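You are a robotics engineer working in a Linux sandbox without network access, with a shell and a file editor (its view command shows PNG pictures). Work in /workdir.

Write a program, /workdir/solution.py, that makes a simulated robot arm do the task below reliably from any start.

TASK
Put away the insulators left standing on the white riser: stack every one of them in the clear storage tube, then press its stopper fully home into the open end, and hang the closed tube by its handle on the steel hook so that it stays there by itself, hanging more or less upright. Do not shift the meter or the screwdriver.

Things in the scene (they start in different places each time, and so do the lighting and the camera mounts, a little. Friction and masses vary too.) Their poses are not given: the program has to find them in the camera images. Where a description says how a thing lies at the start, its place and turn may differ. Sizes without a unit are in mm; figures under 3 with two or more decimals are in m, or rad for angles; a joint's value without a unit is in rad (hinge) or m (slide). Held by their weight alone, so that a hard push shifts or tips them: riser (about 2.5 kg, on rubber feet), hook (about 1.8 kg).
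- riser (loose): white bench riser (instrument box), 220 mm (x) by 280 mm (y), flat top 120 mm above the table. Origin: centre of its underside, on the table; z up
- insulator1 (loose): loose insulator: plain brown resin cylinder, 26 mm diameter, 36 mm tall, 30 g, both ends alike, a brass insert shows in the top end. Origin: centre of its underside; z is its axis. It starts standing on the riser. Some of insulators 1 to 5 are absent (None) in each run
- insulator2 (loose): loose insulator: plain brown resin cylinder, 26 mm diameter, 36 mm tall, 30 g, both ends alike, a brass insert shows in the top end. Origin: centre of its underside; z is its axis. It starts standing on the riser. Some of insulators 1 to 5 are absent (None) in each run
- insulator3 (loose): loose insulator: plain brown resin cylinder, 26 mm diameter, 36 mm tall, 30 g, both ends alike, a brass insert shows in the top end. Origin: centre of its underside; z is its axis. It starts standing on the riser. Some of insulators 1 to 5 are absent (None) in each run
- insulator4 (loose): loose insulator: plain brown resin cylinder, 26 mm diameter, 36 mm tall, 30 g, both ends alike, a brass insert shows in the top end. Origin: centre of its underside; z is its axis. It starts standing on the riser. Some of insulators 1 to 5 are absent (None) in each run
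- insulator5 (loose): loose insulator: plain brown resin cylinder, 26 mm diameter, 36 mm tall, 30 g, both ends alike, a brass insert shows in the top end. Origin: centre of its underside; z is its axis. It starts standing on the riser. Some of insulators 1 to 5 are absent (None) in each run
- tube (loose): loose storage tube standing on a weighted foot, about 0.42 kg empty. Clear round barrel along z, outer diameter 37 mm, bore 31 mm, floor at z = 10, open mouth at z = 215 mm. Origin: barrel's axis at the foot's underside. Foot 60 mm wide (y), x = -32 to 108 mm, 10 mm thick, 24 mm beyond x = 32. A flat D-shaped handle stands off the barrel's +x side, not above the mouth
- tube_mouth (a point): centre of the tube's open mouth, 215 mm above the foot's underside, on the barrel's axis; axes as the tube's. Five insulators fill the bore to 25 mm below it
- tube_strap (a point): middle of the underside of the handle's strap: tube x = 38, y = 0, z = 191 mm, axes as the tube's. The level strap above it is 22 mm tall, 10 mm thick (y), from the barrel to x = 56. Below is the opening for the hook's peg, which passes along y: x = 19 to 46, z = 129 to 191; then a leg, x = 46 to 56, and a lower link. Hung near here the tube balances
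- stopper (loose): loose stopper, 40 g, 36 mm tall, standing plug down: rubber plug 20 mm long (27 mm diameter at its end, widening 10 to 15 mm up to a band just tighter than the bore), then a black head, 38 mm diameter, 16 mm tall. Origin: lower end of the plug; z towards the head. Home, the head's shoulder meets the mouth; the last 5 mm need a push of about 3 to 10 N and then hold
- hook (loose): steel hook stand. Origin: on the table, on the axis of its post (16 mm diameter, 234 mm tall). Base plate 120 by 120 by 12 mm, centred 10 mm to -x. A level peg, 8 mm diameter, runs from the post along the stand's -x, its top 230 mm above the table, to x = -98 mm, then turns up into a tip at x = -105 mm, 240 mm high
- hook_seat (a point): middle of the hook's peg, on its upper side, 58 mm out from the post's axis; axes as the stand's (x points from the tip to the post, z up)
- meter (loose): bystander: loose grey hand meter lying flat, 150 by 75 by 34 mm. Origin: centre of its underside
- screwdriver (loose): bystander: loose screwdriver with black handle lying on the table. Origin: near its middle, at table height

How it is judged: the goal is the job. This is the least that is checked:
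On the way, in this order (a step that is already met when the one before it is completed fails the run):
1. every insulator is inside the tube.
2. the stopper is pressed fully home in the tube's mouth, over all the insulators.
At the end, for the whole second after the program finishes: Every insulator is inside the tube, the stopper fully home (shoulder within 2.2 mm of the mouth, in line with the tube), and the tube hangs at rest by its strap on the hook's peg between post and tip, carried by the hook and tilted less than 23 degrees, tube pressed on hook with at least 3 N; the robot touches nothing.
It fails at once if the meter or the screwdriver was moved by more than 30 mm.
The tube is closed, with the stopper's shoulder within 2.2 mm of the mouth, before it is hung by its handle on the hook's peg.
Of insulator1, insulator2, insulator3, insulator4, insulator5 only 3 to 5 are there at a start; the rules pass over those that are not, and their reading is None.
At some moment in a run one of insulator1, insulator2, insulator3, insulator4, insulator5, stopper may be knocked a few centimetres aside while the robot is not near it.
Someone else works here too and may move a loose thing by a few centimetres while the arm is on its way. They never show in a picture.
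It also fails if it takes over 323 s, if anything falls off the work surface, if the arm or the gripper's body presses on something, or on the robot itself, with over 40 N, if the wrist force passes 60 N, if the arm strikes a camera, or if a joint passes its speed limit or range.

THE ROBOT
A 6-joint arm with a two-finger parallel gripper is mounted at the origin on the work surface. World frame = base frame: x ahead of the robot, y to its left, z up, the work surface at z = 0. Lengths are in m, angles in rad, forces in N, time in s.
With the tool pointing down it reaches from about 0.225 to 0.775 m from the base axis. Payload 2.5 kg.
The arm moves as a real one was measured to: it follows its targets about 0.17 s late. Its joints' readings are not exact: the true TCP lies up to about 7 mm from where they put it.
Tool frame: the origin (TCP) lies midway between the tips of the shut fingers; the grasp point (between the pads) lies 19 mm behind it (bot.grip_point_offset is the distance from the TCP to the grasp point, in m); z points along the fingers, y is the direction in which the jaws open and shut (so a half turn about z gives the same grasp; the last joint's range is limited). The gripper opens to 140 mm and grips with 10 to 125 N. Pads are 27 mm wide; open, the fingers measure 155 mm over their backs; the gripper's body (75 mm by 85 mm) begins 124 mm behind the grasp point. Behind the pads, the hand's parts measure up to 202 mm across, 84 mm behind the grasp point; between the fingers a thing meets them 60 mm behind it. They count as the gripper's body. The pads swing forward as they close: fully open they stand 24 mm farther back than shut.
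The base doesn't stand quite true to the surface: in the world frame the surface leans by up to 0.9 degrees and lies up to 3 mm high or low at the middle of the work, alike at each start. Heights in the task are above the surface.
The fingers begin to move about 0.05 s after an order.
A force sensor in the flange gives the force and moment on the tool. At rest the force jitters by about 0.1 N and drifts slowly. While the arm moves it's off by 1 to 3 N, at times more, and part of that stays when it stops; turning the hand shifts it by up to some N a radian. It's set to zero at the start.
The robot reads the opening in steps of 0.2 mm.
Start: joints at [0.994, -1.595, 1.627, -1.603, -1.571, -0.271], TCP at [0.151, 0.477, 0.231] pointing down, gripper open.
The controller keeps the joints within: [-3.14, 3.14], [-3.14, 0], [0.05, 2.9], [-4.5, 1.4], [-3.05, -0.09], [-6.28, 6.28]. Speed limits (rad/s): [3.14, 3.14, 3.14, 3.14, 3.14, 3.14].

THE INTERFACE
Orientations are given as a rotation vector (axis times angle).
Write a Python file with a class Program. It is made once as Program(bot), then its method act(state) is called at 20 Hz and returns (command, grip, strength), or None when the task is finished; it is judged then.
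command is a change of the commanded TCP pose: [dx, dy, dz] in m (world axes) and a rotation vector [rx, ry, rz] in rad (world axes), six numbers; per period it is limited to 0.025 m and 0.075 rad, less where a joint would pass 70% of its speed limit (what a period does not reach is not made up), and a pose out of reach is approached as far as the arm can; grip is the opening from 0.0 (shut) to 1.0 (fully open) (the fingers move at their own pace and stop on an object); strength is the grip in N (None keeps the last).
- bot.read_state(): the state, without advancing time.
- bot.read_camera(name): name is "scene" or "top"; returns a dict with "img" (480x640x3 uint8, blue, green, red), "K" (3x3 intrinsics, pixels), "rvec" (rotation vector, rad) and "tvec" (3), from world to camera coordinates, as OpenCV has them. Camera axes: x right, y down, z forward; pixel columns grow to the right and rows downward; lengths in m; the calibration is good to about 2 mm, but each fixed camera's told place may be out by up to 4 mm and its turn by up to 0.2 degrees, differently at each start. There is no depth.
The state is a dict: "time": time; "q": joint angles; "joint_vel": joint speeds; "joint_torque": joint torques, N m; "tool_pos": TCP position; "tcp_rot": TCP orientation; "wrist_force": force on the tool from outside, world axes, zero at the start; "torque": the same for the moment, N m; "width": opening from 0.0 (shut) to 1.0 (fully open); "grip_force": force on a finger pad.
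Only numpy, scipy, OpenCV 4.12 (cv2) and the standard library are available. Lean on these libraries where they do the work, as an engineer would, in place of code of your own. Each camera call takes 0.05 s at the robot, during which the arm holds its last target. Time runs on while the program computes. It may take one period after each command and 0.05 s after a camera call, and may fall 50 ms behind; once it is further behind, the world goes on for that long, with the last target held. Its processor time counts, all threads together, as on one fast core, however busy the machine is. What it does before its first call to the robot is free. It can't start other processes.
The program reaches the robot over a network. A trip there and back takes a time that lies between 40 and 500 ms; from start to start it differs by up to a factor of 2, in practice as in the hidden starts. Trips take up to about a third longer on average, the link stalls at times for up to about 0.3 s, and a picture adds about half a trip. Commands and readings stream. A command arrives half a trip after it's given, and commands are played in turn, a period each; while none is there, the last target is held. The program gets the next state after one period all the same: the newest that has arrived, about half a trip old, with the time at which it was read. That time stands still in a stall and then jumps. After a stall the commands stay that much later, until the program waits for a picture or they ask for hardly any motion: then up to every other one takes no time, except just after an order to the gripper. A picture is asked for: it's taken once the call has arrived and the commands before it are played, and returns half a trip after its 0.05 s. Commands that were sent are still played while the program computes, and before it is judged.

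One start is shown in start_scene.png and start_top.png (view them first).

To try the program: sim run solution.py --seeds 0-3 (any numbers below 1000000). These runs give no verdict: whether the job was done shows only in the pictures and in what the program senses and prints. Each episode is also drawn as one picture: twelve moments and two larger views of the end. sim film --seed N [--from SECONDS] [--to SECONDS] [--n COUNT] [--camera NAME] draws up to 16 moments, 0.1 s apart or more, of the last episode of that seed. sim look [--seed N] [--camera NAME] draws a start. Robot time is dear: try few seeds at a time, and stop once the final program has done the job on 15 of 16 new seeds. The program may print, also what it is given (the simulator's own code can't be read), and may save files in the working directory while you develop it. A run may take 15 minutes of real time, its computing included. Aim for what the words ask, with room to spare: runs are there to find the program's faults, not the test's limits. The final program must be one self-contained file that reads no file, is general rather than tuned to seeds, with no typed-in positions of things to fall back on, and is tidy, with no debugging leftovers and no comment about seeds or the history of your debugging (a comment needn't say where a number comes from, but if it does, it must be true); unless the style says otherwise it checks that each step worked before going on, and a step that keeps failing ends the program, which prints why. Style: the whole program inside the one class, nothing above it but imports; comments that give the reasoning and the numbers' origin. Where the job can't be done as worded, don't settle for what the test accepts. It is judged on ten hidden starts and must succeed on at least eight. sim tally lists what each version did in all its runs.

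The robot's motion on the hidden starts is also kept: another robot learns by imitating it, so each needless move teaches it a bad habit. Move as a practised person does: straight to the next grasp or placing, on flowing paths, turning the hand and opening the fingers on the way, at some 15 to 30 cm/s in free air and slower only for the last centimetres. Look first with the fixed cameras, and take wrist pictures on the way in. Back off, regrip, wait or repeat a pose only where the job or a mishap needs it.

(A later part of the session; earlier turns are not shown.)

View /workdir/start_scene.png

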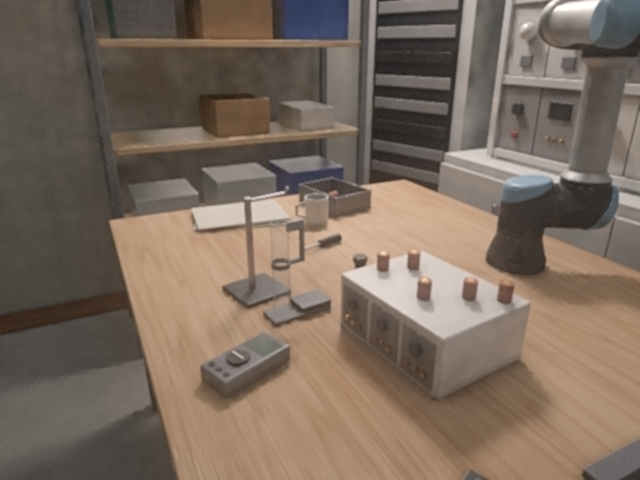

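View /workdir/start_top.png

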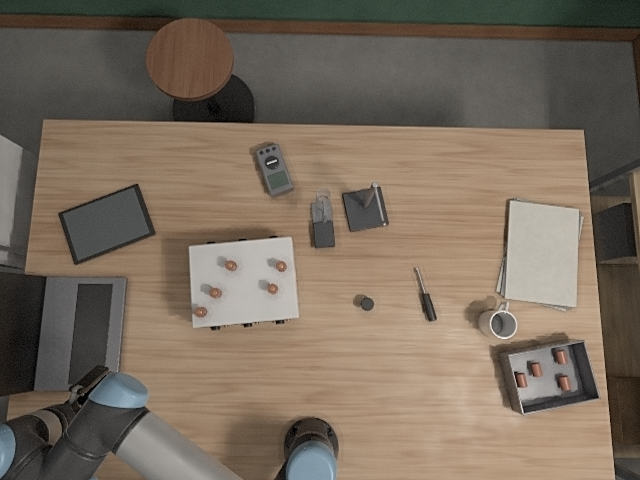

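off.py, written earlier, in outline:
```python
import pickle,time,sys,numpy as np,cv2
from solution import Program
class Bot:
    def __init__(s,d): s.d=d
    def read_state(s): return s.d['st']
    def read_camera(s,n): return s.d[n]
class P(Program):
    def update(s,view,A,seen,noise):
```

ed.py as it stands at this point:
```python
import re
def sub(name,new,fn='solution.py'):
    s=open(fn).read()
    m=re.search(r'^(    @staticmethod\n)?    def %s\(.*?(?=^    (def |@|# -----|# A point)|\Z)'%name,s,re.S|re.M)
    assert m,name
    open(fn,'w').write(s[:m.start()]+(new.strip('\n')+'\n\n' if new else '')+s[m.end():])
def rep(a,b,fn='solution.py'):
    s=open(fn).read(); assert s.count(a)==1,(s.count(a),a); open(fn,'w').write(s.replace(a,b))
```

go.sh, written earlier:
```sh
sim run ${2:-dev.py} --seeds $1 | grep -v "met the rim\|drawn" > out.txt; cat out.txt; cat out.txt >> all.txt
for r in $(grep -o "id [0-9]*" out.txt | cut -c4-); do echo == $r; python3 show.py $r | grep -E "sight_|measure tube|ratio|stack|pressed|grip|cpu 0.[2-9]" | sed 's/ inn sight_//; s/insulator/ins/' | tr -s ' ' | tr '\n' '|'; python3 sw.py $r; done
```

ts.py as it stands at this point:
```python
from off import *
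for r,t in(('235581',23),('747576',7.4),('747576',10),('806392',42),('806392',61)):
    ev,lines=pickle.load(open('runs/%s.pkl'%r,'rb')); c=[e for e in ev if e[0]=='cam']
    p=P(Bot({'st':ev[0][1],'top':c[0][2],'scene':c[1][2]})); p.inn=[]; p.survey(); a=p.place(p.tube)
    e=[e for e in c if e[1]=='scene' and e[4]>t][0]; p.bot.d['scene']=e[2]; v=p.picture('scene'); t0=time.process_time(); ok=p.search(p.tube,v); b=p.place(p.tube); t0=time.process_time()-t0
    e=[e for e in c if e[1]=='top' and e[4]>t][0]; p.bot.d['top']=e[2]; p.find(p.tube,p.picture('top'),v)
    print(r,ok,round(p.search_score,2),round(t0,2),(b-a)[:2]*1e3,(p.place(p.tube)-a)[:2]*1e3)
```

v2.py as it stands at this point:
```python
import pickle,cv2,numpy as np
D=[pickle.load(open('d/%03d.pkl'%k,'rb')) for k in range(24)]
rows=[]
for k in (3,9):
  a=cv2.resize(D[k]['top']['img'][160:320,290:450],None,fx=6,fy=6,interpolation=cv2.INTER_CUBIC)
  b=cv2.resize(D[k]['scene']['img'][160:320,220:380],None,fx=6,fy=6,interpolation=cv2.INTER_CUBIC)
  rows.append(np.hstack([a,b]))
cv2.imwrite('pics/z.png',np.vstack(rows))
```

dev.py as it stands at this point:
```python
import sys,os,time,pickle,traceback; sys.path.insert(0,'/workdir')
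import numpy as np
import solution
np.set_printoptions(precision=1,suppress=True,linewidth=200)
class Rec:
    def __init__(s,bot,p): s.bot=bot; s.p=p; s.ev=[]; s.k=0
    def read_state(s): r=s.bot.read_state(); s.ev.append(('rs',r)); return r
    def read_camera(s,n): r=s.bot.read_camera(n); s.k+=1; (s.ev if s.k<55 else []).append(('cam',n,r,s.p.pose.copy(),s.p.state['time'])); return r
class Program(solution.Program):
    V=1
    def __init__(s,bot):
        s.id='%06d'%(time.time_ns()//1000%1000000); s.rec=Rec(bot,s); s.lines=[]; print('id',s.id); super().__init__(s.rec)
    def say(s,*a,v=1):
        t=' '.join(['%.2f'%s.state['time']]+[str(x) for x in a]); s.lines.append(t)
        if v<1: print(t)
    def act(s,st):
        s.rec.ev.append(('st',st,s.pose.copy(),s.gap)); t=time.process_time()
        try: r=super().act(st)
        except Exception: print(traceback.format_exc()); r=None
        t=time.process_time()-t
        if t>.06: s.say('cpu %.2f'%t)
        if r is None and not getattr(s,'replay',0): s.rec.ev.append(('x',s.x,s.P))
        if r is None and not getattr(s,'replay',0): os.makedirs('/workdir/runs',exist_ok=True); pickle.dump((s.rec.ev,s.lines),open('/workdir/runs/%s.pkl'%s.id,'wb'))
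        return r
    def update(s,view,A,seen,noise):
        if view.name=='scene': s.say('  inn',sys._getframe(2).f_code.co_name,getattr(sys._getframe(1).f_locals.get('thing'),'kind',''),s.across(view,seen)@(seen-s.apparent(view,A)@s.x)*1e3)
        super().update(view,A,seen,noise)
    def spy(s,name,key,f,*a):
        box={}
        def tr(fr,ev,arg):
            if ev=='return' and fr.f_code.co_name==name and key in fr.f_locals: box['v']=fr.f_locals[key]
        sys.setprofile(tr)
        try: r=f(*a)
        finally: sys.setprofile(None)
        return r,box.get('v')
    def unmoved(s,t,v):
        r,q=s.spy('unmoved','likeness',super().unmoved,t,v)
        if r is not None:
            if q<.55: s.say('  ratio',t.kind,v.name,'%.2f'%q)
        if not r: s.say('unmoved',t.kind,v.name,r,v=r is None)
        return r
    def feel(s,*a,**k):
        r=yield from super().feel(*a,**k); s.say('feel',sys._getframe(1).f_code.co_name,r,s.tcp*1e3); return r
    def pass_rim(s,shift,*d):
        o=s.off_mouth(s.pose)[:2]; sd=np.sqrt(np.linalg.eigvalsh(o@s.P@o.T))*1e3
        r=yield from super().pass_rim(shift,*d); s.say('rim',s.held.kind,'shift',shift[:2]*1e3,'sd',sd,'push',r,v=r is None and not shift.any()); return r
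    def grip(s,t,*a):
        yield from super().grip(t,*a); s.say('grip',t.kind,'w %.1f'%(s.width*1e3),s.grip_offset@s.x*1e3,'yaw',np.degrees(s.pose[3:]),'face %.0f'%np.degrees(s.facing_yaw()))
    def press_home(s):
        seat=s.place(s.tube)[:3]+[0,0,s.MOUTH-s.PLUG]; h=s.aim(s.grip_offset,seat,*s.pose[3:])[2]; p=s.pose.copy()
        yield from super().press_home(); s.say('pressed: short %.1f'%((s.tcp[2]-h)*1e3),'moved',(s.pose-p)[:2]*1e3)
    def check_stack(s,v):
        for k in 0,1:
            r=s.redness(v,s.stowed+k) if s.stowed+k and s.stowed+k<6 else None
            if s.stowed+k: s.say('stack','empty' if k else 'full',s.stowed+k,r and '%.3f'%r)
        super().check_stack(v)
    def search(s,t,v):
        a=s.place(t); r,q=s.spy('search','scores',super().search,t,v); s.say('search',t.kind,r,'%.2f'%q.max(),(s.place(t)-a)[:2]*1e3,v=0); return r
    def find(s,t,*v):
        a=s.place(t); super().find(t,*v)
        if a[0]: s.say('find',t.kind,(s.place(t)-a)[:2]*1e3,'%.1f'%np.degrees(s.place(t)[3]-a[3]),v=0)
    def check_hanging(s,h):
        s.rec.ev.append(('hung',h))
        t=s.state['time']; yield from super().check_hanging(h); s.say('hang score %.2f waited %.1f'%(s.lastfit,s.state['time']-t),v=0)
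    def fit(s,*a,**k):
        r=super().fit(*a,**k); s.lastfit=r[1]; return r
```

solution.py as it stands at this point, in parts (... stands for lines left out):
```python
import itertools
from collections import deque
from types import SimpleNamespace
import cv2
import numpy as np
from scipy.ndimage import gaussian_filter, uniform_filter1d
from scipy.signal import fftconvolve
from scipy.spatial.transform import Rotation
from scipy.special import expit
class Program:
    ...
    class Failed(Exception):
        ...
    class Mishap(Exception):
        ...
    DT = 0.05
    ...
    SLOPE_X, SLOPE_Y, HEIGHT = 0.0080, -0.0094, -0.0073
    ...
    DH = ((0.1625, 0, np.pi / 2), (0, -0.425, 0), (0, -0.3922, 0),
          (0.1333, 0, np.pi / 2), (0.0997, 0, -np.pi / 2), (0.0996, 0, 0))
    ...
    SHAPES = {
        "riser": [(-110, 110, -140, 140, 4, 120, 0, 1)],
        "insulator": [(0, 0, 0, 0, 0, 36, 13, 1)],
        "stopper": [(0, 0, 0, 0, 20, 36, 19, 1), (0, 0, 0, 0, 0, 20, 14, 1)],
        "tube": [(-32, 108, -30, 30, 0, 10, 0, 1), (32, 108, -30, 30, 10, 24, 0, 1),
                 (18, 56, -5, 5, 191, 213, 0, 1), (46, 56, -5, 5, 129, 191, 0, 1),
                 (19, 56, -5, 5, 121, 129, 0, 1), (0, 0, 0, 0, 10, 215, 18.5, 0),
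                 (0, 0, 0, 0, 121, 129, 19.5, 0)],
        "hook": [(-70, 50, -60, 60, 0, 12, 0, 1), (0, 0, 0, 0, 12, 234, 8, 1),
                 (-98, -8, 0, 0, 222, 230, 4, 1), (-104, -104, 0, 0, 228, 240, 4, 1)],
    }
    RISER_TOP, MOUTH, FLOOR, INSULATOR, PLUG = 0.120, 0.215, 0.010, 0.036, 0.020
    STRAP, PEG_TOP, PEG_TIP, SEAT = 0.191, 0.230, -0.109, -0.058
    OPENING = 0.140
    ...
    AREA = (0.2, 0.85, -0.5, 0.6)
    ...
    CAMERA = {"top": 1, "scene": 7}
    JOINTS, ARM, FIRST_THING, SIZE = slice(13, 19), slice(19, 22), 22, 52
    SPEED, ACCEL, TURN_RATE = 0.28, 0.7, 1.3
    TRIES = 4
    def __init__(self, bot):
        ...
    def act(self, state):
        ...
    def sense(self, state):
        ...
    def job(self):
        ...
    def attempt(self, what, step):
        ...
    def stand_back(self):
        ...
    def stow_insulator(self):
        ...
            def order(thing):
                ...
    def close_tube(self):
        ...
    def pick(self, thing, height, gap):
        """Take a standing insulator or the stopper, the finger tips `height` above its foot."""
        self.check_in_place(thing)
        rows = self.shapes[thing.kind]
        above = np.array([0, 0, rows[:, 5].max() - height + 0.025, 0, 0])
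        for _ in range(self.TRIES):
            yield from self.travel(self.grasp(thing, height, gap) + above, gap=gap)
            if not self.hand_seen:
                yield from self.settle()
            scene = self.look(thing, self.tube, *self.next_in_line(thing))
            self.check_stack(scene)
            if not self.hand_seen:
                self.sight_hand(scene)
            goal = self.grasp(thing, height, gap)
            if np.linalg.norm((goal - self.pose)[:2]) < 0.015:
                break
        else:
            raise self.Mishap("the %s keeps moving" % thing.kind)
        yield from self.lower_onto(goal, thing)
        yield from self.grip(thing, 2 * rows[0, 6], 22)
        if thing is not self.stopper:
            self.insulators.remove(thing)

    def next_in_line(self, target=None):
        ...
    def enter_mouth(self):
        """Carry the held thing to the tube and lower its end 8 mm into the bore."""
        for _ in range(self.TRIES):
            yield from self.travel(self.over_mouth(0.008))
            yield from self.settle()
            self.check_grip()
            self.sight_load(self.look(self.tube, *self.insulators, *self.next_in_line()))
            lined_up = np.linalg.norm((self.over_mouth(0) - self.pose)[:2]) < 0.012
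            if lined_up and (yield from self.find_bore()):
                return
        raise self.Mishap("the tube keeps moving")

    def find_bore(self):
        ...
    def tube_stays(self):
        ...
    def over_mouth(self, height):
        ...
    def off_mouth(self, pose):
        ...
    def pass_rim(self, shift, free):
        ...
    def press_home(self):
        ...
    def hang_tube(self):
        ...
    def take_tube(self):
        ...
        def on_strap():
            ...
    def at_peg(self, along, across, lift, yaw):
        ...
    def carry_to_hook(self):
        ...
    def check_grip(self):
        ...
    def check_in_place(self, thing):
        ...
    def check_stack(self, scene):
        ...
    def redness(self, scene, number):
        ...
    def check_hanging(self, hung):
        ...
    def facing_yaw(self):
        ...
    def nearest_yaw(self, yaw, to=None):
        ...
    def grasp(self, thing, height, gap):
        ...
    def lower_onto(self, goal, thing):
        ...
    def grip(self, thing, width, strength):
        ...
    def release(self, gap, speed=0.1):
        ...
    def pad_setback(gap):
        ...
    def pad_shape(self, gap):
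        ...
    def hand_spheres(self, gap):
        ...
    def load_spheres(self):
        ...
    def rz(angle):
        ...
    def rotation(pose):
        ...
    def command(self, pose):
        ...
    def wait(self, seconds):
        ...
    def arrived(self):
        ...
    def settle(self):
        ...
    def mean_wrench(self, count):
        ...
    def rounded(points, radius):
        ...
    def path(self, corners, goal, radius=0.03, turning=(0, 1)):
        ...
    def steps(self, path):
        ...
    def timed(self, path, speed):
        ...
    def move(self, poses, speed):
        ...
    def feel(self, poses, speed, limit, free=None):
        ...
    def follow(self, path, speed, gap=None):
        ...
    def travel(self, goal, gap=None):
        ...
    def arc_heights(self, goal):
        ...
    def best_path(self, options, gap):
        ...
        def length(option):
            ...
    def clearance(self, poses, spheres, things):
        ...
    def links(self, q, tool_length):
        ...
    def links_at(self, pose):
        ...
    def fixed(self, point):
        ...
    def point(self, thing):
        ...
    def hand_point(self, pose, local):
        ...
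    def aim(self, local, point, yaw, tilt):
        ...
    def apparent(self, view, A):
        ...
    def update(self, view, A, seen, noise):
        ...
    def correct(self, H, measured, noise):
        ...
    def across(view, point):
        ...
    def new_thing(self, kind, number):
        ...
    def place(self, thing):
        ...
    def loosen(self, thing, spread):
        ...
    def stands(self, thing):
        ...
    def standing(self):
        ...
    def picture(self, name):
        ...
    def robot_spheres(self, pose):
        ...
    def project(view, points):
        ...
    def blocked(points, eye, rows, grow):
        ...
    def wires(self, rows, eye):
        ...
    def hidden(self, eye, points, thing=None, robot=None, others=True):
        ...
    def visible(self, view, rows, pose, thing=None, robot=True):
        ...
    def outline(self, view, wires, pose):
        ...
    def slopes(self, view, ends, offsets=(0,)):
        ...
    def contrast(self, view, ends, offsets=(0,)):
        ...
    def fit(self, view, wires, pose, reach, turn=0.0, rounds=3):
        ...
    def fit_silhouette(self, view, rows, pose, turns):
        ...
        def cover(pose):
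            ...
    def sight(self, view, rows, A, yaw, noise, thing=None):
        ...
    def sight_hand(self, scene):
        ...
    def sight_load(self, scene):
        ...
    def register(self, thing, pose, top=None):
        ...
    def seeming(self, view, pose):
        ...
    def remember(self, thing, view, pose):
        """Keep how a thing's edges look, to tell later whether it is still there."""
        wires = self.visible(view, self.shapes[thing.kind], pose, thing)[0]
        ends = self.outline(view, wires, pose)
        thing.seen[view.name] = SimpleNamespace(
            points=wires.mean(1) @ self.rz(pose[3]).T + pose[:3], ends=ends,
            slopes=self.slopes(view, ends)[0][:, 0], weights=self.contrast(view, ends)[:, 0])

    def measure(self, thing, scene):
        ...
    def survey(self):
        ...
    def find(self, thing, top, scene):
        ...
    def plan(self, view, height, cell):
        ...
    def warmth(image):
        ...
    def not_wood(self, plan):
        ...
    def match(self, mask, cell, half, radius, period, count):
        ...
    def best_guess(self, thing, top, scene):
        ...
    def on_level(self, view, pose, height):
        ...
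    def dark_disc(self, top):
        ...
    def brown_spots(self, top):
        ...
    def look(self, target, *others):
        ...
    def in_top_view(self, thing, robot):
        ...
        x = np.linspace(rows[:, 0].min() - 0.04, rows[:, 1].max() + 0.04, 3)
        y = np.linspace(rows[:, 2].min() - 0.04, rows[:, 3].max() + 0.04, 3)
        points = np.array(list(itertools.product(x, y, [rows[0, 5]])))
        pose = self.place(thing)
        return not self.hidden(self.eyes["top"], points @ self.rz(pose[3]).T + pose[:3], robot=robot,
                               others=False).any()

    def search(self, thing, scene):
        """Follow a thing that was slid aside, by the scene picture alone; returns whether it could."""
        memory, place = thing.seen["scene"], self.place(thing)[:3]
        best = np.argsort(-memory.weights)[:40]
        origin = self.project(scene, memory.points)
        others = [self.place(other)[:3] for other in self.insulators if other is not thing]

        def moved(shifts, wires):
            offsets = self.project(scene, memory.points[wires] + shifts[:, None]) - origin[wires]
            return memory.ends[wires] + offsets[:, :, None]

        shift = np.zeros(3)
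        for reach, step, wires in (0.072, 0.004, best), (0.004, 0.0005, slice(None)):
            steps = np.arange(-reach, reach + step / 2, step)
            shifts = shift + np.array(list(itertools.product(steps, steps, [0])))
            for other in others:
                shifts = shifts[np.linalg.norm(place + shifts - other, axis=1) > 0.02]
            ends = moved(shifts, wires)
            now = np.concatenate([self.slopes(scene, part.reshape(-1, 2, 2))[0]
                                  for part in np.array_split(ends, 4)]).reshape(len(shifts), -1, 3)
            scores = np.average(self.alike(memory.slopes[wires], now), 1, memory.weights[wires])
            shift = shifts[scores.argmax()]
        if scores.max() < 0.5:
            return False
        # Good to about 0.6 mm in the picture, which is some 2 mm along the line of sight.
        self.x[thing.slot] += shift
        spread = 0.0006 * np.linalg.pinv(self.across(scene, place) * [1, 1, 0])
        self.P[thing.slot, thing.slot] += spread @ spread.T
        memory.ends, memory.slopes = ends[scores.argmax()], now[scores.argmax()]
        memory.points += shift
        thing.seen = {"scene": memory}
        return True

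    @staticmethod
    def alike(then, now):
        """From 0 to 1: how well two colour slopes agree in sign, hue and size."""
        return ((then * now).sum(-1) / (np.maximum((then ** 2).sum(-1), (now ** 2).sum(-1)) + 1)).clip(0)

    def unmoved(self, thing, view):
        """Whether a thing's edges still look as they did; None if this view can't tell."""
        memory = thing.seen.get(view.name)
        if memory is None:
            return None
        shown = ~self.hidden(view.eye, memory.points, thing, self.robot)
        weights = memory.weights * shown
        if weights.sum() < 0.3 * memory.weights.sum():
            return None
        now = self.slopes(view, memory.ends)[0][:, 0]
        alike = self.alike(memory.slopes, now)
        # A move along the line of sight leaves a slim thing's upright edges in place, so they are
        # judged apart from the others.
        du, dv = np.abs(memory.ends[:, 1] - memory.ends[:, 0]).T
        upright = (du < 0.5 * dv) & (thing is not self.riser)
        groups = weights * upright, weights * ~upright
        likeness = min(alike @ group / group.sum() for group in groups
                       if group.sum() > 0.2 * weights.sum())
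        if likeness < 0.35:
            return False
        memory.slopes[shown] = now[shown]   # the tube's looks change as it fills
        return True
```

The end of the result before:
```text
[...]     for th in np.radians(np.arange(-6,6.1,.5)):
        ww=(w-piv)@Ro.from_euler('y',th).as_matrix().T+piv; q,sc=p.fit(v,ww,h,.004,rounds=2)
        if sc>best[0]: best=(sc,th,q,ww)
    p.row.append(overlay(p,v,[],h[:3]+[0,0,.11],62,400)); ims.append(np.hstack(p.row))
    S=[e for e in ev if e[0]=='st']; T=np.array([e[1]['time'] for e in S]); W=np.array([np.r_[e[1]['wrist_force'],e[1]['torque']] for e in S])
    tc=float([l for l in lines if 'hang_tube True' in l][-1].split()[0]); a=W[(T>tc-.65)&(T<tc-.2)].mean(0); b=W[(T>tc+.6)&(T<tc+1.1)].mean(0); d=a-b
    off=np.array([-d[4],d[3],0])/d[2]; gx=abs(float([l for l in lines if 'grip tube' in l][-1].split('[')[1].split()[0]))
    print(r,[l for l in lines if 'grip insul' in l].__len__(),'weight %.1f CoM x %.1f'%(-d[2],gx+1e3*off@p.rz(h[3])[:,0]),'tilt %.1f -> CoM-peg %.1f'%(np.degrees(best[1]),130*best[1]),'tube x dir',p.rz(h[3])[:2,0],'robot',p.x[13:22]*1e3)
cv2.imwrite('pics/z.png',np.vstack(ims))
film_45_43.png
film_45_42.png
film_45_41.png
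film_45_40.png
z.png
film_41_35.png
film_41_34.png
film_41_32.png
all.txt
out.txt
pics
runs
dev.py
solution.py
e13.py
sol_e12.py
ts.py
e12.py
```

```bash
cd /workdir && cat > zz.py <<'EOF'
from off import *
r=sys.argv[1]; ev,lines=pickle.load(open('runs/%s.pkl'%r,'rb')); c=[e for e in ev if e[0]=='cam']
p=P(Bot({'st':ev[0][1],'top':c[0][2],'scene':c[1][2]})); p.inn=[]; p.survey(); tube=p.place(p.tube); print(tube)
ims=[]
for e in c[1:]:
    if e[1]!='scene' or (e[4]>0 and np.linalg.norm(e[3][:2]-tube[:2])>.03): continue
    p.bot.d['scene']=e[2]; v=p.picture('scene'); h=p.seeming(v,tube)
    w=p.wires(p.shapes['tube'],(v.eye-h[:3])@p.rz(h[3]))
    q,sc=p.fit(v,w,h,.005); print('%.1f'%e[4],p.across(v,h[:3])@(q-h)[:3]*1e3,sc)
    for it in ([],[(w,h)]) if e[4]==0 else ([],):
        im=overlay(p,v,it,h[:3]+[0,0,.2],26,380); cv2.putText(im,'%.1f'%e[4],(5,20),0,.7,(0,255,0),2); ims.append(im)
while len(ims)%5: ims.append(ims[0]*0)
cv2.imwrite('pics/z.png',np.vstack([np.hstack(ims[i:i+5]) for i in range(0,len(ims),5)]))
EOF
python3 zz.py 988043
```

View /workdir/pics/z.png

View /workdir/pics/film_45_40.png

```text
[ 0.4 -0.2 -0.   0.5]
0.0 [-0.   0.2] 0.8975237
6.7 [-0.3  0.5] 0.892542
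8.2 [-0.6  0.6] 0.8942587
14.4 [-2.4  0.5] 0.87197995
16.4 [-1.1  0. ] 0.8897952
18.2 [-1.1 -0.2] 0.8702005
20.2 [-1.1 -0.2] 0.8662005
22.2 [-1.1 -0.1] 0.8799048
23.8 [-1.1  0.4] 0.86138356
30.0 [-1.4  0.2] 0.8722853
31.5 [-1.   0.3] 0.86808413
38.5 [-2.7  0.3] 0.8732432
```

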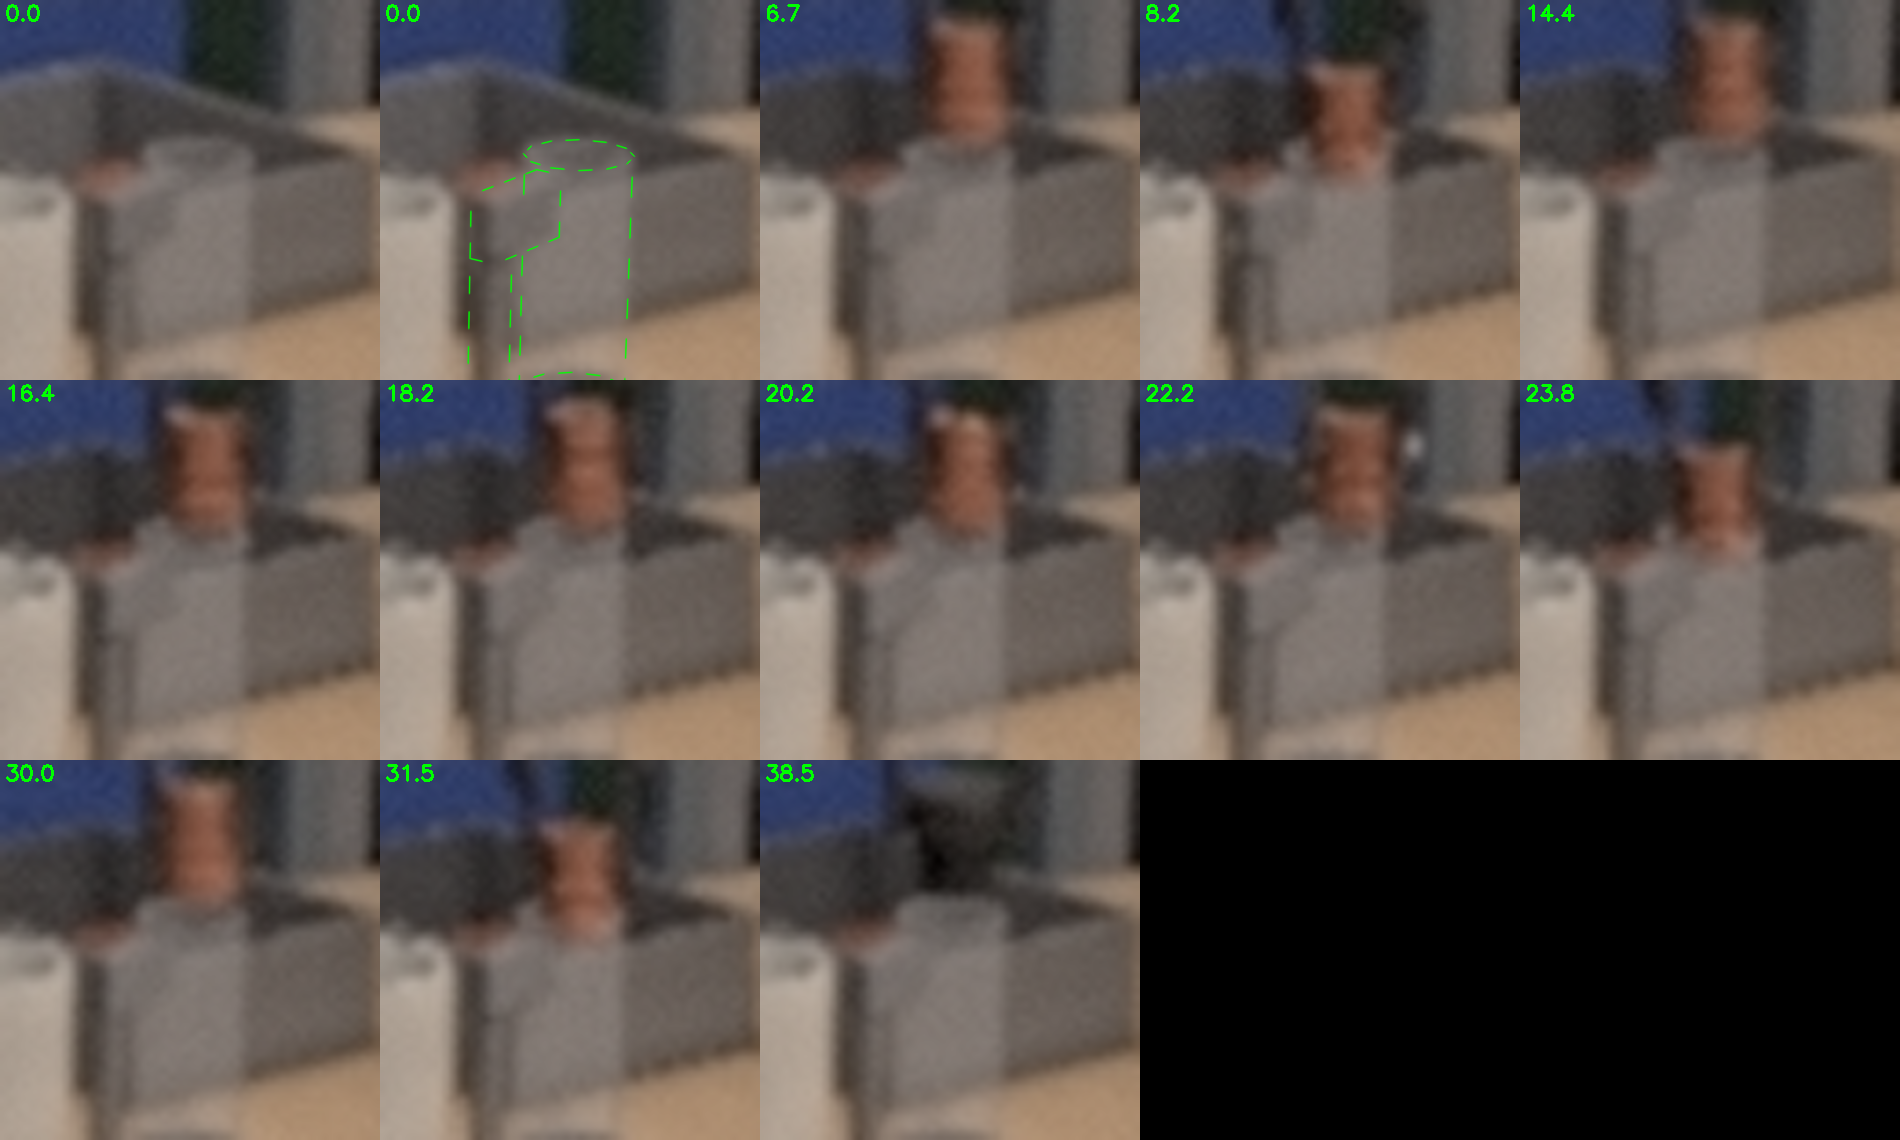

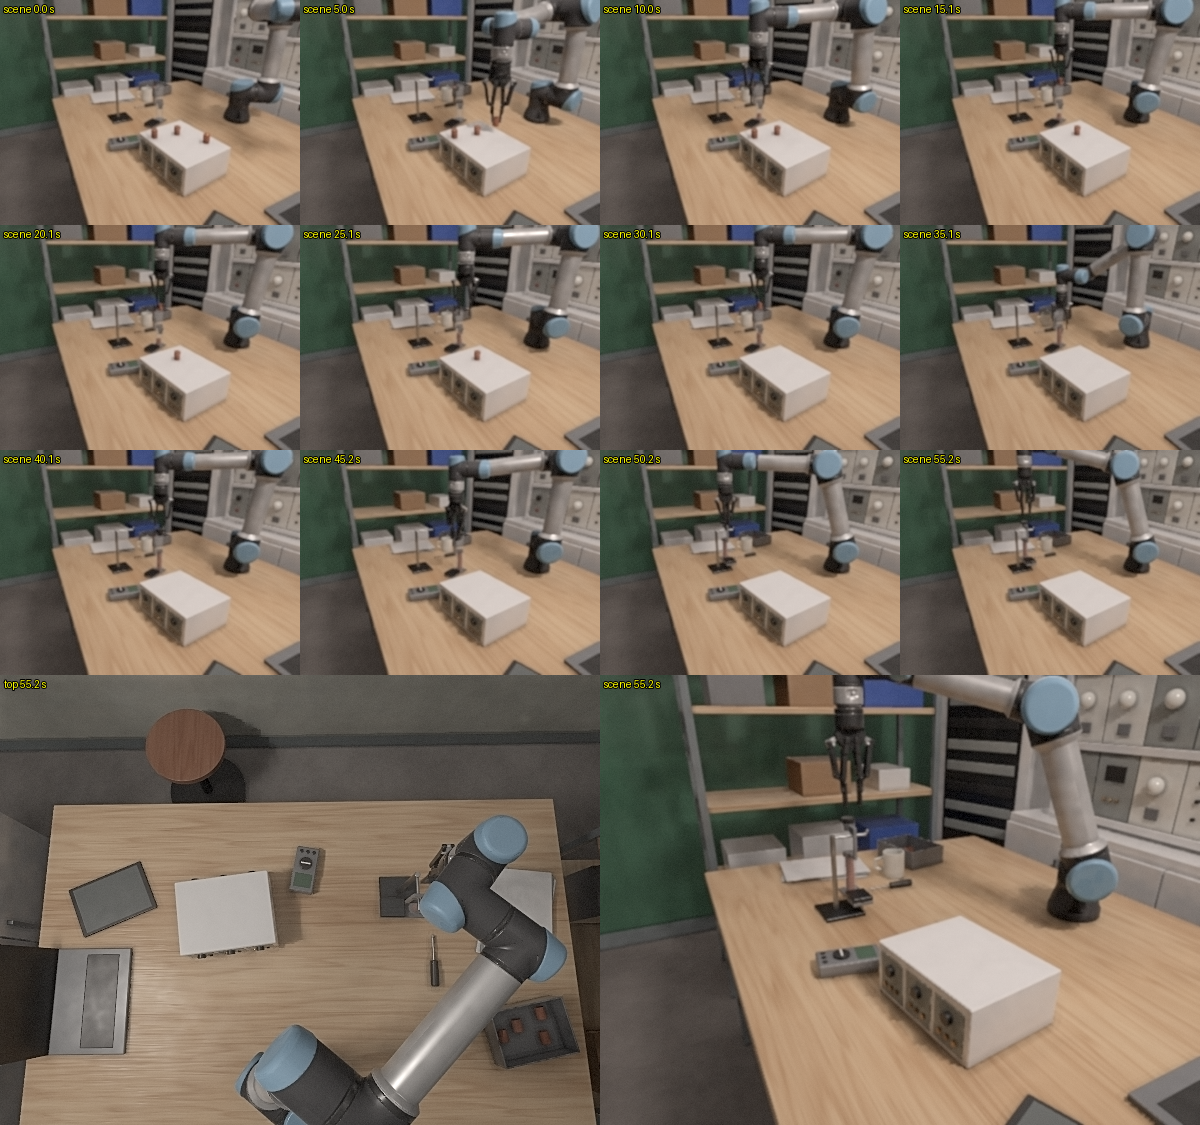

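```bash
cd /workdir && cat > zc.py <<'EOF'
from off import *
import glob,os
for f in sorted(glob.glob('runs/*.pkl'),key=os.path.getmtime)[-12:]:
  ev,lines=pickle.load(open(f,'rb')); c=[e for e in ev if e[0]=='cam']
  p=P(Bot({'st':ev[0][1],'top':c[0][2],'scene':c[1][2]})); p.inn=[]; p.survey(); tube=p.place(p.tube); m=p.tube.seen['scene']; out=[];o2=[]
  for e in c[2:]:
    if e[1]!='scene' or np.linalg.norm(e[3][:2]-tube[:2])>.03 or not .2<e[3][2]<.27: continue
    p.bot.d['scene']=e[2]; v=p.picture('scene'); h=p.seeming(v,tube); p.width=.026; p.robot=p.robot_spheres(e[3])
    w=p.visible(v,p.shapes['tube'],h,p.tube)[0]
    q,sc=p.fit(v,w,h,.004); ac=p.across(v,h[:3]); out.append(ac[0]@(q-h)[:3]*1e3)
    sh=np.linspace(-.004,.004,41)[:,None]*ac[0]
    ends=m.ends+(p.project(v,m.points+sh[:,None])-p.project(v,m.points))[:,:,None]
    now=p.slopes(v,ends.reshape(-1,2,2))[0].reshape(len(sh),-1,3)
    sc=np.average(p.alike(m.slopes,now),1,m.weights); o2.append((sc.argmax()-20)*.2)
  print(f,np.array(out).round(1)); print(' '*15,np.array(o2).round(1))
EOF
python3 zc.py
```

```text
runs/326894.pkl [0.4 1.1 1.  1.  1.  1. ]
                [-0.4  0.4  0.2 -0.2  0.   0. ]
runs/806392.pkl [-0.  -0.8 -1.8  0.2]
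                [ 0.  -0.6 -1.2  0. ]
runs/307064.pkl [ 0.2  1.   0.9  1.1  1.  -2.1]
                [-0.2  0.6  0.8  1.2  1.2 -1.4]
runs/235581.pkl [-0.1 -1.1 -0.5 -0.3  0.2 -0.1  0.9]
                [0. 4. 4. 4. 4. 4. 4.]
runs/322348.pkl [-0.1  0.  -1.4 -1.1 -1.4 -1.1 -1.4 -1.4 -1.4 -1.8 -1. ]
                [ 0.   0.2 -1.  -0.6 -1.  -1.  -1.  -1.  -1.4 -1.2 -1. ]
runs/747576.pkl [-2.3 -2.  -2.3 -4.5 -4.2 -4.1 -4.4 -4.2]
                [-4. -4. -4. -4. -4. -4. -4. -4.]
runs/693959.pkl [-0.5 -0.4 -1.  -0.1 -0.4 -0.1 -0.2 -0.4 -0.4]
                [-0.2 -0.4 -0.8  0.  -0.2 -0.2  0.2  0.  -0.2]
runs/944085.pkl [-0.  -0.  -0.8 -0.8 -1.1 -1.1 -0.8 -0.7 -1. ]
                [ 0.   0.  -0.8 -0.8 -0.8 -0.6 -0.6 -0.6 -0.6]
runs/988090.pkl [-0.   0.  -0.8 -0.6 -0.9 -1.  -1.4]
                [-0.2 -0.2 -0.8 -0.8 -1.  -0.8 -1. ]
runs/999752.pkl [-6.1 -6.1 -6.1 -6.1 -6.1 -6.1 -6.1 -6.1 -6.1 -6.1]
                [-4. -4. -4. -4. -4. -4. -4. -4. -4. -4.]
runs/988043.pkl [-0.4 -0.6 -2.5 -1.1 -1.1 -1.1 -1.1 -1.1 -1.7 -1.  -2.7]
                [ 0.   0.  -0.8 -0.8 -1.  -1.  -1.  -1.  -1.  -1.  -1.2]
runs/059331.pkl [-0.2 -0.4 -0.5 -0.6 -0.6 -0.8 -0.8 -0.6 -0.8 -0.8 -0.9]
                [ 0.   0.  -0.4 -0.2 -0.4 -0.2 -0.4 -0.2  0.  -0.2  0. ]
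```

```bash
cd /workdir && cat > e14.py <<'EOF'
from ed import *
rep('''            self.sight_load(self.look(self.tube, *self.insulators, *self.next_in_line()))
            lined_up = np.linalg.norm((self.over_mouth(0) - self.pose)[:2]) < 0.012
            if lined_up and (yield from self.find_bore()):
                return
''','''            scene = self.look(self.tube, *self.insulators, *self.next_in_line())
            if np.linalg.norm((self.over_mouth(0) - self.pose)[:2]) < 0.012:
                self.follow_creep(scene)
                self.sight_load(scene)
                if (yield from self.find_bore()):
                    return
''')
sub('search','''
    def search(self, thing, scene):
        """Follow a thing that was slid aside, by the scene picture alone; returns if it could."""
        memory, place = thing.seen["scene"], self.place(thing)[:3]
        boldest = np.argsort(-memory.weights)[:40]
        others = [self.place(other)[:3] for other in self.insulators if other is not thing]
        shift = np.zeros(3)
        for reach, step, wires in (0.072, 0.004, boldest), (0.004, 0.0005, slice(None)):
            steps = np.arange(-reach, reach + step / 2, step)
            shifts = shift + np.array(list(itertools.product(steps, steps, [0])))
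            for other in others:
                shifts = shifts[np.linalg.norm(place + shifts - other, axis=1) > 0.02]
            shift, score = self.best_shift(scene, memory, memory.latest, shifts, wires)
        if score < 0.5:
            return False
        self.slide(thing, scene, shift)
        # Good to about 0.6 mm in the picture, which is some 2 mm along the line of sight.
        spread = 0.0006 * np.linalg.pinv(self.across(scene, place) * [1, 1, 0])
        self.P[thing.slot, thing.slot] += spread @ spread.T
        memory.first = self.slopes(scene, memory.ends)[0][:, 0]
        memory.latest, thing.seen = memory.first.copy(), {"scene": memory}
        return True

    def follow_creep(self, scene):
        """A falling insulator jolts the tube by about 1 mm, which is much of the bore's play."""
        memory = self.tube.seen.get("scene")
        if memory and self.stowed and self.tube.in_place:
            sideways = self.across(scene, self.place(self.tube)[:3])[0] * [1, 1, 0]
            shifts = np.outer(np.linspace(-0.002, 0.002, 21), sideways)
            self.slide(self.tube, scene, self.best_shift(scene, memory, memory.first, shifts)[0])

    def best_shift(self, scene, memory, then, shifts, wires=slice(None)):
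        """The shift at which a thing's edges look most as they did then, and how alike that is."""
        points = memory.points[wires]
        offsets = self.project(scene, points + shifts[:, None]) - self.project(scene, points)
        ends = memory.ends[wires] + offsets[:, :, None]
        # In parts, because cv2.remap takes no more than 32767 rows.
        now = np.concatenate([self.slopes(scene, part.reshape(-1, 2, 2))[0]
                              for part in np.array_split(ends, 4)]).reshape(len(shifts), -1, 3)
        scores = np.average(self.alike(then[wires], now), 1, memory.weights[wires])
        return shifts[scores.argmax()], scores.max()

    def slide(self, thing, scene, shift):
        memory = thing.seen["scene"]
        offsets = self.project(scene, memory.points + shift) - self.project(scene, memory.points)
        memory.ends, memory.points = memory.ends + offsets[:, None], memory.points + shift
        self.x[thing.slot] += shift
''')
rep('''        thing.seen[view.name] = SimpleNamespace(
            points=wires.mean(1) @ self.rz(pose[3]).T + pose[:3], ends=ends,
            slopes=self.slopes(view, ends)[0][:, 0], weights=self.contrast(view, ends)[:, 0])
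''','''        slopes = self.slopes(view, ends)[0][:, 0]
        thing.seen[view.name] = SimpleNamespace(
            points=wires.mean(1) @ self.rz(pose[3]).T + pose[:3], ends=ends,
            first=slopes, latest=slopes.copy(), weights=self.contrast(view, ends)[:, 0])
''')
rep("alike = self.alike(memory.slopes, now)","alike = self.alike(memory.latest, now)")
rep("memory.slopes[shown] = now[shown]","memory.latest[shown] = now[shown]")
rep("r,q=s.spy('search','scores',super().search,t,v); s.say('search',t.kind,r,'%.2f'%q.max(),","r,q=s.spy('search','score',super().search,t,v); s.say('search',t.kind,r,'%.2f'%q,",'dev.py')
open('dev.py','a').write('''    def follow_creep(s,v):
        a=s.place(s.tube); super().follow_creep(v); s.say('sight_creep',s.across(v,a[:3])[0]@(s.place(s.tube)-a)[:3]*1e3//.1/10)
''')
EOF
python3 e14.py && awk 'length>100{print FILENAME":"FNR": "length}' solution.py | wc -l; bash go.sh 44-47
```

```text
34
seed 44: ran (51.81 s, 0.18 s of it while the program computed)
  peaks (forces smoothed over 0.04 s; joint_speed as a share of its limit): {'wrist_N': 30.76, 'joint_speed': 0.23}
  printed:
    id 476421
    50.14 hang score 0.83 waited 5.7
    Done: 3 insulators stowed, the tube closed and hung.
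seed 45: ran (51.03 s, 0.26 s of it while the program computed)
  peaks (forces smoothed over 0.04 s; joint_speed as a share of its limit): {'wrist_N': 27.01, 'joint_speed': 0.4}; upsets: ['insulator1 knocked at 44.1 s']
  printed:
    id 474300
    49.46 hang score 0.85 waited 5.2
    Done: 3 insulators stowed, the tube closed and hung.
seed 46: ran (59.21 s, 0.27 s of it while the program computed)
  peaks (forces smoothed over 0.04 s; joint_speed as a share of its limit): {'wrist_N': 28.09, 'joint_speed': 0.21}
  printed:
    id 518170
    57.67 hang score 0.78 waited 1.3
    Done: 5 insulators stowed, the tube closed and hung.
seed 47: ran (50.44 s, 0.19 s of it while the program computed)
  peaks (forces smoothed over 0.04 s; joint_speed as a share of its limit): {'wrist_N': 28.08, 'joint_speed': 0.31}
  printed:
    id 704688
    48.88 hang score 0.68 waited 1.3
    Done: 4 insulators stowed, the tube closed and hung.
4 run
== 476421
0.00 inn measure tube [1.1 0.9]|2.83 stack empty 1 0.014|2.83 hand [-2. -0.7]|4.62 grip ins w 24.5 [-0. 0. 21.] yaw [63.4 0. ] face 63|7.02 sight_creep 0.0|7.02 load [0. 0.9]|10.93 stack full 1 0.102|10.93 stack empty 2 0.031|12.72 grip ins w 24.5 [ 0. 0. 21.] yaw [63.4 0. ] face 63|14.77 sight_creep -0.8|14.77 load [0.4 0.4]|19.18 stack full 2 0.094|19.18 stack empty 3 None|20.98 grip ins w 24.5 [ 0. 0. 21.] yaw [63.5 0. ] face 63|23.48 sight_creep 0.1|23.48 load [-0.2 0.4]|26.96 stack full 3 None|26.96 stack empty 4 None|28.70 grip stopper w 36.8 [ 0. 0. 25.] yaw [63.5 0. ] face 63|30.65 sight_creep -0.2|30.65 load [0.4 0. ]|35.19 pressed: short -0.2 moved [0.2 0.5]|38.08 grip tube w 8.0 [-41.9 0. 197. ] yaw [67.4 0. ] face 63|
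 44.4 0.327 0.456 0.416 0.339 0.169 0.252 0.396 0.369 0.260 0.123 0.240 0.194 0.175 0.139 0.077 0.111 0.110 
== 474300
0.00 inn measure tube [-0.2 -0.6]|2.83 stack empty 1 0.012|2.83 hand [-0.4 -2. ]|4.43 grip ins w 24.5 [-0. 0. 21.] yaw [62.7 0. ] face 63|7.08 ratio ins scene 0.51|7.08 sight_creep 0.0|7.08 load [-0.8 -0.7]|10.96 ratio ins scene 0.53|10.96 stack full 1 0.074|10.96 stack empty 2 -0.006|12.57 grip ins w 24.5 [-0. 0. 21.] yaw [62.7 0. ] face 63|14.78 sight_creep -0.2|14.78 load [-0.2 -0.3]|18.54 stack full 2 0.081|18.54 stack empty 3 0.014|20.16 grip ins w 24.5 [-0. 0. 21.] yaw [62.7 0. ] face 63|22.26 sight_creep 0.0|22.26 load [0.2 2.4]|25.68 stack full 3 0.069|25.68 stack empty 4 -0.003|27.29 grip stopper w 36.1 [ 0. 0. 25.] yaw [62.7 0. ] face 63|29.34 sight_creep -0.2|29.34 load [-0.4 -0.2]|33.61 pressed: short 0.0 moved [-0.3 0.8]|37.42 grip tube w 8.0 [-41.7 0. 197.1] yaw [145. 0.] face 63|
 44.2 0.398 0.233 0.328 0.227 0.252 0.251 0.073 0.240 0.191 0.135 0.167 0.139 0.183 0.102 0.150 0.192 0.102 0.080 0.079 0.063 
== 518170
0.00 inn measure tube [ 1. -0.5]|2.92 stack empty 1 0.002|2.92 hand [-1.5 -1.1]|4.52 grip ins w 24.5 [-0. 0. 21.] yaw [60.5 0. ] face 60|7.07 sight_creep 0.0|7.07 load [ 0.7 -0.7]|10.92 stack full 1 0.059|10.92 stack empty 2 None|12.52 grip ins w 24.5 [ 0. 0. 21.] yaw [60.5 0. ] face 61|14.82 sight_creep -1.6|14.82 load [ 0.2 -0.1]|18.52 stack full 2 None|18.52 stack empty 3 None|20.24 grip ins w 24.5 [ 0. 0. 21.] yaw [60.6 0. ] face 61|22.34 sight_creep 0.1|22.34 load [-0.4 0. ]|26.04 stack full 3 None|26.04 stack empty 4 None|27.64 grip ins w 24.5 [ 0. 0. 21.] yaw [60.6 0. ] face 61|29.79 sight_creep 0.1|29.79 load [-0.1 0. ]|33.24 ratio ins scene 0.55|33.24 stack full 4 None|33.24 stack empty 5 None|34.84 grip ins w 24.5 [ 0. 0. 21.] yaw [60.6 0. ] face 61|36.74 sight_creep 0.3|36.74 load [0.4 0.1]|40.44 stack full 5 None|40.44 stack empty 6 None|42.03 grip stopper w 36.1 [ 0. 0. 25.] yaw [60.6 0. ] face 61|44.18 sight_creep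 0.0|44.18 load [-1. -0.2]|47.78 pressed: short -0.1 moved [0.4 0.3]|50.56 grip tube w 8.0 [-41.9 0. 197. ] yaw [70.4 0. ] face 61|
 56.4 0.141 0.065 0.052 0.056 0.056 
== 704688
0.00 inn measure tube [-2.1 1.1]|3.41 stack empty 1 None|3.41 hand [0.7 1.1]|5.03 grip ins w 24.3 [ 0. 0. 21.] yaw [60.2 0. ] face 60|6.97 sight_creep 0.0|6.97 load [0.2 0.9]|10.26 stack full 1 None|10.26 stack empty 2 None|11.88 grip ins w 24.3 [ 0. 0. 21.] yaw [60.2 0. ] face 60|13.47 sight_creep -1.2|13.47 load [-0.2 -1.2]|16.66 stack full 2 None|16.66 stack empty 3 None|18.27 grip ins w 24.3 [ 0. 0. 21.] yaw [60.3 0. ] face 60|19.92 sight_creep 0.0|19.92 load [0.1 0.6]|22.93 stack full 3 0.068|22.93 stack empty 4 0.005|24.54 grip ins w 24.3 [ 0. 0. 21.] yaw [60.3 0. ] face 60|26.04 sight_creep -0.2|26.04 load [-0. -0.3]|30.01 ratio tube scene 0.49|30.01 stack full 4 0.080|30.01 stack empty 5 0.028|31.62 grip stopper w 36.1 [-0. 0. 25.] yaw [60.3 0. ] face 60|33.92 sight_creep 0.1|33.92 load [-0.4 -0.6]|37.54 pressed: short -0.3 moved [-0.7 0.5]|40.56 grip tube w 7.9 [ 42.1 0. 197. ] yaw [32.2 0. ] face 60|
 47.6 0.176 0.054 0.050 0.053 0.055
```

```bash
cd /workdir && cat > e15.py <<'EOF'
from ed import *
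rep('''            scene = self.look(thing, self.tube, *self.next_in_line(thing))
            self.check_stack(scene)
''','''            scene = self.look(thing, self.tube, *self.next_in_line(thing))
''')
rep('''                self.follow_creep(scene)
''','''                self.follow_creep(scene)
                self.check_stack(scene)
''')
EOF
python3 e15.py
cat > dev_fake.py <<'EOF'
import sys; sys.path.insert(0,'/workdir')
import dev,numpy as np
class Program(dev.Program):
    def picture(s,n):
        v=super().picture(n); s.__dict__.setdefault('views',{})[n]=v; return v
    def fake(s,t,d):
        if getattr(t,'faked',0): return
        t.faked=1; d=np.r_[d,0]; s.x[t.slot]+=d; s.say('FAKE',t.kind,-d*1e3,v=0)
        for n,m in t.seen.items():
            v=s.views[n]; o=s.project(v,m.points+d)-s.project(v,m.points); m.ends=m.ends+o[:,None]; m.points=m.points+d
    def pick(s,t,*a):
        if t is s.stopper: s.fake(t,[.025,.02])
        elif s.stowed==1 and not hasattr(s,'f1'): s.f1=1; s.fake(t,[-.02,.022])
        elif s.stowed==2 and s.total!=4 and not hasattr(s,'f2'):
            s.f2=1
            for o in [s.riser]+s.insulators: o.faked=0; s.fake(o,[.015,-.015])
        yield from super().pick(t,*a)
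    def carry_to_hook(s):
        s.fake(s.hook,[.015,.02]); return (yield from super().carry_to_hook())
EOF
bash go.sh 48-49 dev_fake.py
```

```text
seed 48: ran (90.43 s, 0.22 s of it while the program computed)
  peaks (forces smoothed over 0.04 s; joint_speed as a share of its limit): {'wrist_N': 29.38, 'joint_speed': 0.31}; upsets: ['tube was moved 16 mm at 5.7 s']
  printed:
    id 454052
    8.00 rim insulator shift [0. 0.] sd [0.8 1.5] push [-3.3  0.8 17.8]
    9.97 rim insulator shift [-2. -3.] sd [0.8 1.5] push [-4.7  0.1 19.1]
    11.98 rim insulator shift [1.5 3. ] sd [0.8 1.5] push [-2.5  1.1 15.6]
    14.10 rim insulator shift [ 1.5 -4.5] sd [0.8 1.5] push [-4.1  0.  19.3]
    16.18 rim insulator shift [-3.5 -6.5] sd [0.8 1.5] push [-5.  -0.8 18.6]
    18.21 rim insulator shift [-7.5 -5. ] sd [0.8 1.5] push [-5.3 -0.8 19. ]
    20.23 rim insulator shift [ -2.5 -10.5] sd [0.8 1.5] push [-4.3 -0.6 14.7]
    22.19 rim insulator shift [ -7.5 -10. ] sd [0.8 1.5] push [-3.9 -0.6 12.4]
    Mishap in stowing an insulator: the insulator does not go into the mouth
    24.82 find tube [10.9 12.3] -0.1
    28.78 FAKE insulator [ 20. -22.  -0.]
    30.38 unmoved insulator scene False
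    30.38 search insulator True 0.94 [ 20. -22.]
    50.90 FAKE stopper [-25. -20.  -0.]
    Mishap in closing the tube: the fingers closed to 32 mm on the stopper
    58.72 find stopper [-21.4 -24.5] 0.0
    67.33 rim stopper shift [0. 0.] sd [0.6 1.5] push [-0.7  2.3 11.2]
    69.36 rim stopper shift [2. 3.] sd [0.6 1.5] push None
    74.23 FAKE hook [-15. -20.  -0.]
    75.88 unmoved hook scene False
    Mishap in hanging the tube: the hook was moved
    78.15 find hook [-14.3 -19.9] -0.4
    88.77 hang score 0.70 waited 4.0
    Done: 4 insulators stowed, the tube closed and hung.
seed 49: ran (90.66 s, 0.16 s of it while the program computed)
  peaks (forces smoothed over 0.04 s; joint_speed as a share of its limit): {'wrist_N': 27.83, 'joint_speed': 0.46}
  printed:
    id 500084
    9.88 FAKE insulator [ 20. -22.  -0.]
    11.53 unmoved insulator scene False
    11.53 search insulator True 0.93 [ 20.  -21.5]
    18.58 FAKE riser [-15.  15.  -0.]
    18.58 FAKE insulator [-15.  15.  -0.]
    18.58 FAKE insulator [-15.  15.  -0.]
    18.58 FAKE insulator [-15.  15.  -0.]
    20.03 unmoved riser scene False
    20.03 unmoved insulator scene False
    20.03 search insulator True 0.95 [-15.   15.5]
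    Mishap in stowing an insulator: the riser was moved
    23.01 find riser [-15.   15.1] 0.0
    45.55 FAKE stopper [-25. -20.  -0.]
    Mishap in closing the tube: the fingers closed to 32 mm on the stopper
    53.77 find stopper [-18.6 -27.9] 0.0
    64.03 rim stopper shift [0. 0.] sd [1.1 1.6] push [ 1.2 -0.1 -0.6]
    65.70 rim stopper shift [-1.5 -3.5] sd [1.1 1.6] push [-0.7  1.3 12. ]
    67.92 rim stopper shift [2. 3.] sd [1.1 1.6] push None
    74.00 FAKE hook [-15. -20.  -0.]
    76.70 unmoved hook scene False
    Mishap in hanging the tube: the hook was moved
    79.28 find hook [-14.8 -19.9] 0.0
    89.01 hang score 0.69 waited 2.6
    Done: 5 insulators stowed, the tube closed and hung.
2 run
== 454052
0.00 inn measure tube [-1.8 0.3]|2.65 hand [-3.3 -0.4]|4.33 grip ins w 24.3 [-0. 0. 21.] yaw [60. 0.] face 60|6.47 ratio tube scene 0.47|6.47 sight_creep 0.0|6.47 stack empty 1 0.010|6.47 load [-0.2 0.4]|24.82 inn measure tube [-0.4 0.1]|24.82 cpu 0.27|26.81 sight_creep 0.0|26.81 stack empty 1 0.007|26.81 load [0.1 0. ]|30.38 ratio ins scene 0.01|32.98 grip ins w 24.5 [ 0. 0. 21.] yaw [60.2 0. ] face 60|34.82 sight_creep -0.2|34.82 stack full 1 0.059|34.82 stack empty 2 0.015|34.82 load [ 0.1 -0.1]|40.13 grip ins w 24.5 [ 0. 0. 21.] yaw [60.2 0. ] face 60|42.03 sight_creep 0.1|42.03 stack full 2 0.068|42.03 stack empty 3 0.019|42.03 load [-0.6 0.4]|47.16 grip ins w 24.3 [ 0. 0. 21.] yaw [60.2 0. ] face 60|48.86 sight_creep -0.2|48.86 stack full 3 0.062|48.86 stack empty 4 0.008|48.86 load [ 0.1 -0.3]|63.62 grip stopper w 36.1 [ 0. 0. 25.] yaw [60.2 0. ] face 60|65.78 sight_creep 0.1|65.78 stack full 4 0.064|65.78 stack empty 5 0.014|65.78 load [ 0.1 -1.5]|71.36 pressed: short 0.7 moved [ 0.6 -1.3]|74.23 grip tube w 7.9 [-41.9 0. 197. ] yaw [42. 0.] face 60|75.88 ratio hook scene 0.09|78.15 cpu 0.42|
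 84.7 0.312 0.233 0.223 0.337 0.262 0.144 0.250 0.199 0.158 0.185 0.146 0.130 0.122 0.102 0.115 
== 500084
0.00 inn measure tube [-2. -0.9]|3.48 hand [0.7 1. ]|5.53 grip ins w 24.3 [ 0. 0. 21.] yaw [64.5 0. ] face 65|7.68 sight_creep 0.0|7.68 stack empty 1 None|7.68 load [0.6 0.6]|11.53 ratio ins scene 0.00|14.33 grip ins w 24.3 [ 0. 0. 21.] yaw [64.6 0. ] face 65|16.38 sight_creep -0.4|16.38 stack full 1 None|16.38 stack empty 2 None|16.38 load [0.1 1.1]|20.03 ratio riser scene 0.05|20.03 ratio ins scene 0.01|20.03 ratio tube scene 0.43|23.01 cpu 0.36|27.28 grip ins w 24.3 [ 0. 0. 21.] yaw [64.6 0. ] face 65|29.13 sight_creep -0.2|29.13 stack full 2 None|29.13 stack empty 3 0.022|29.13 load [0.1 0.6]|34.51 grip ins w 24.3 [ 0. 0. 21.] yaw [64.6 0. ] face 65|36.36 sight_creep 0.1|36.36 stack full 3 0.072|36.36 stack empty 4 0.010|36.36 load [0.1 1.2]|39.71 ratio tube scene 0.53|41.76 grip ins w 24.3 [ 0. 0. 21.] yaw [64.6 0. ] face 65|43.36 sight_creep -0.2|43.36 stack full 4 0.074|43.36 stack empty 5 0.009|43.36 load [0.2 0.4]|53.77 cpu 0.21|59.20 grip stopper w 36.6 [ 6.2 0. 24.2] yaw [94.6 14.3] face 65|61.50 ratio tube scene 0.54|61.50 sight_creep 0.5|61.50 stack full 5 0.081|61.50 stack empty 6 None|61.50 load [-1.8 -1.3]|69.97 pressed: short 0.5 moved [-0.9 -1.4]|74.00 grip tube w 7.9 [-42.4 0. 196.9] yaw [183.7 0. ] face 245|76.70 ratio hook scene 0.07|79.28 cpu 0.29|
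 86.4 0.289 0.237 0.221 0.159 0.120 0.104 0.100 0.061
```

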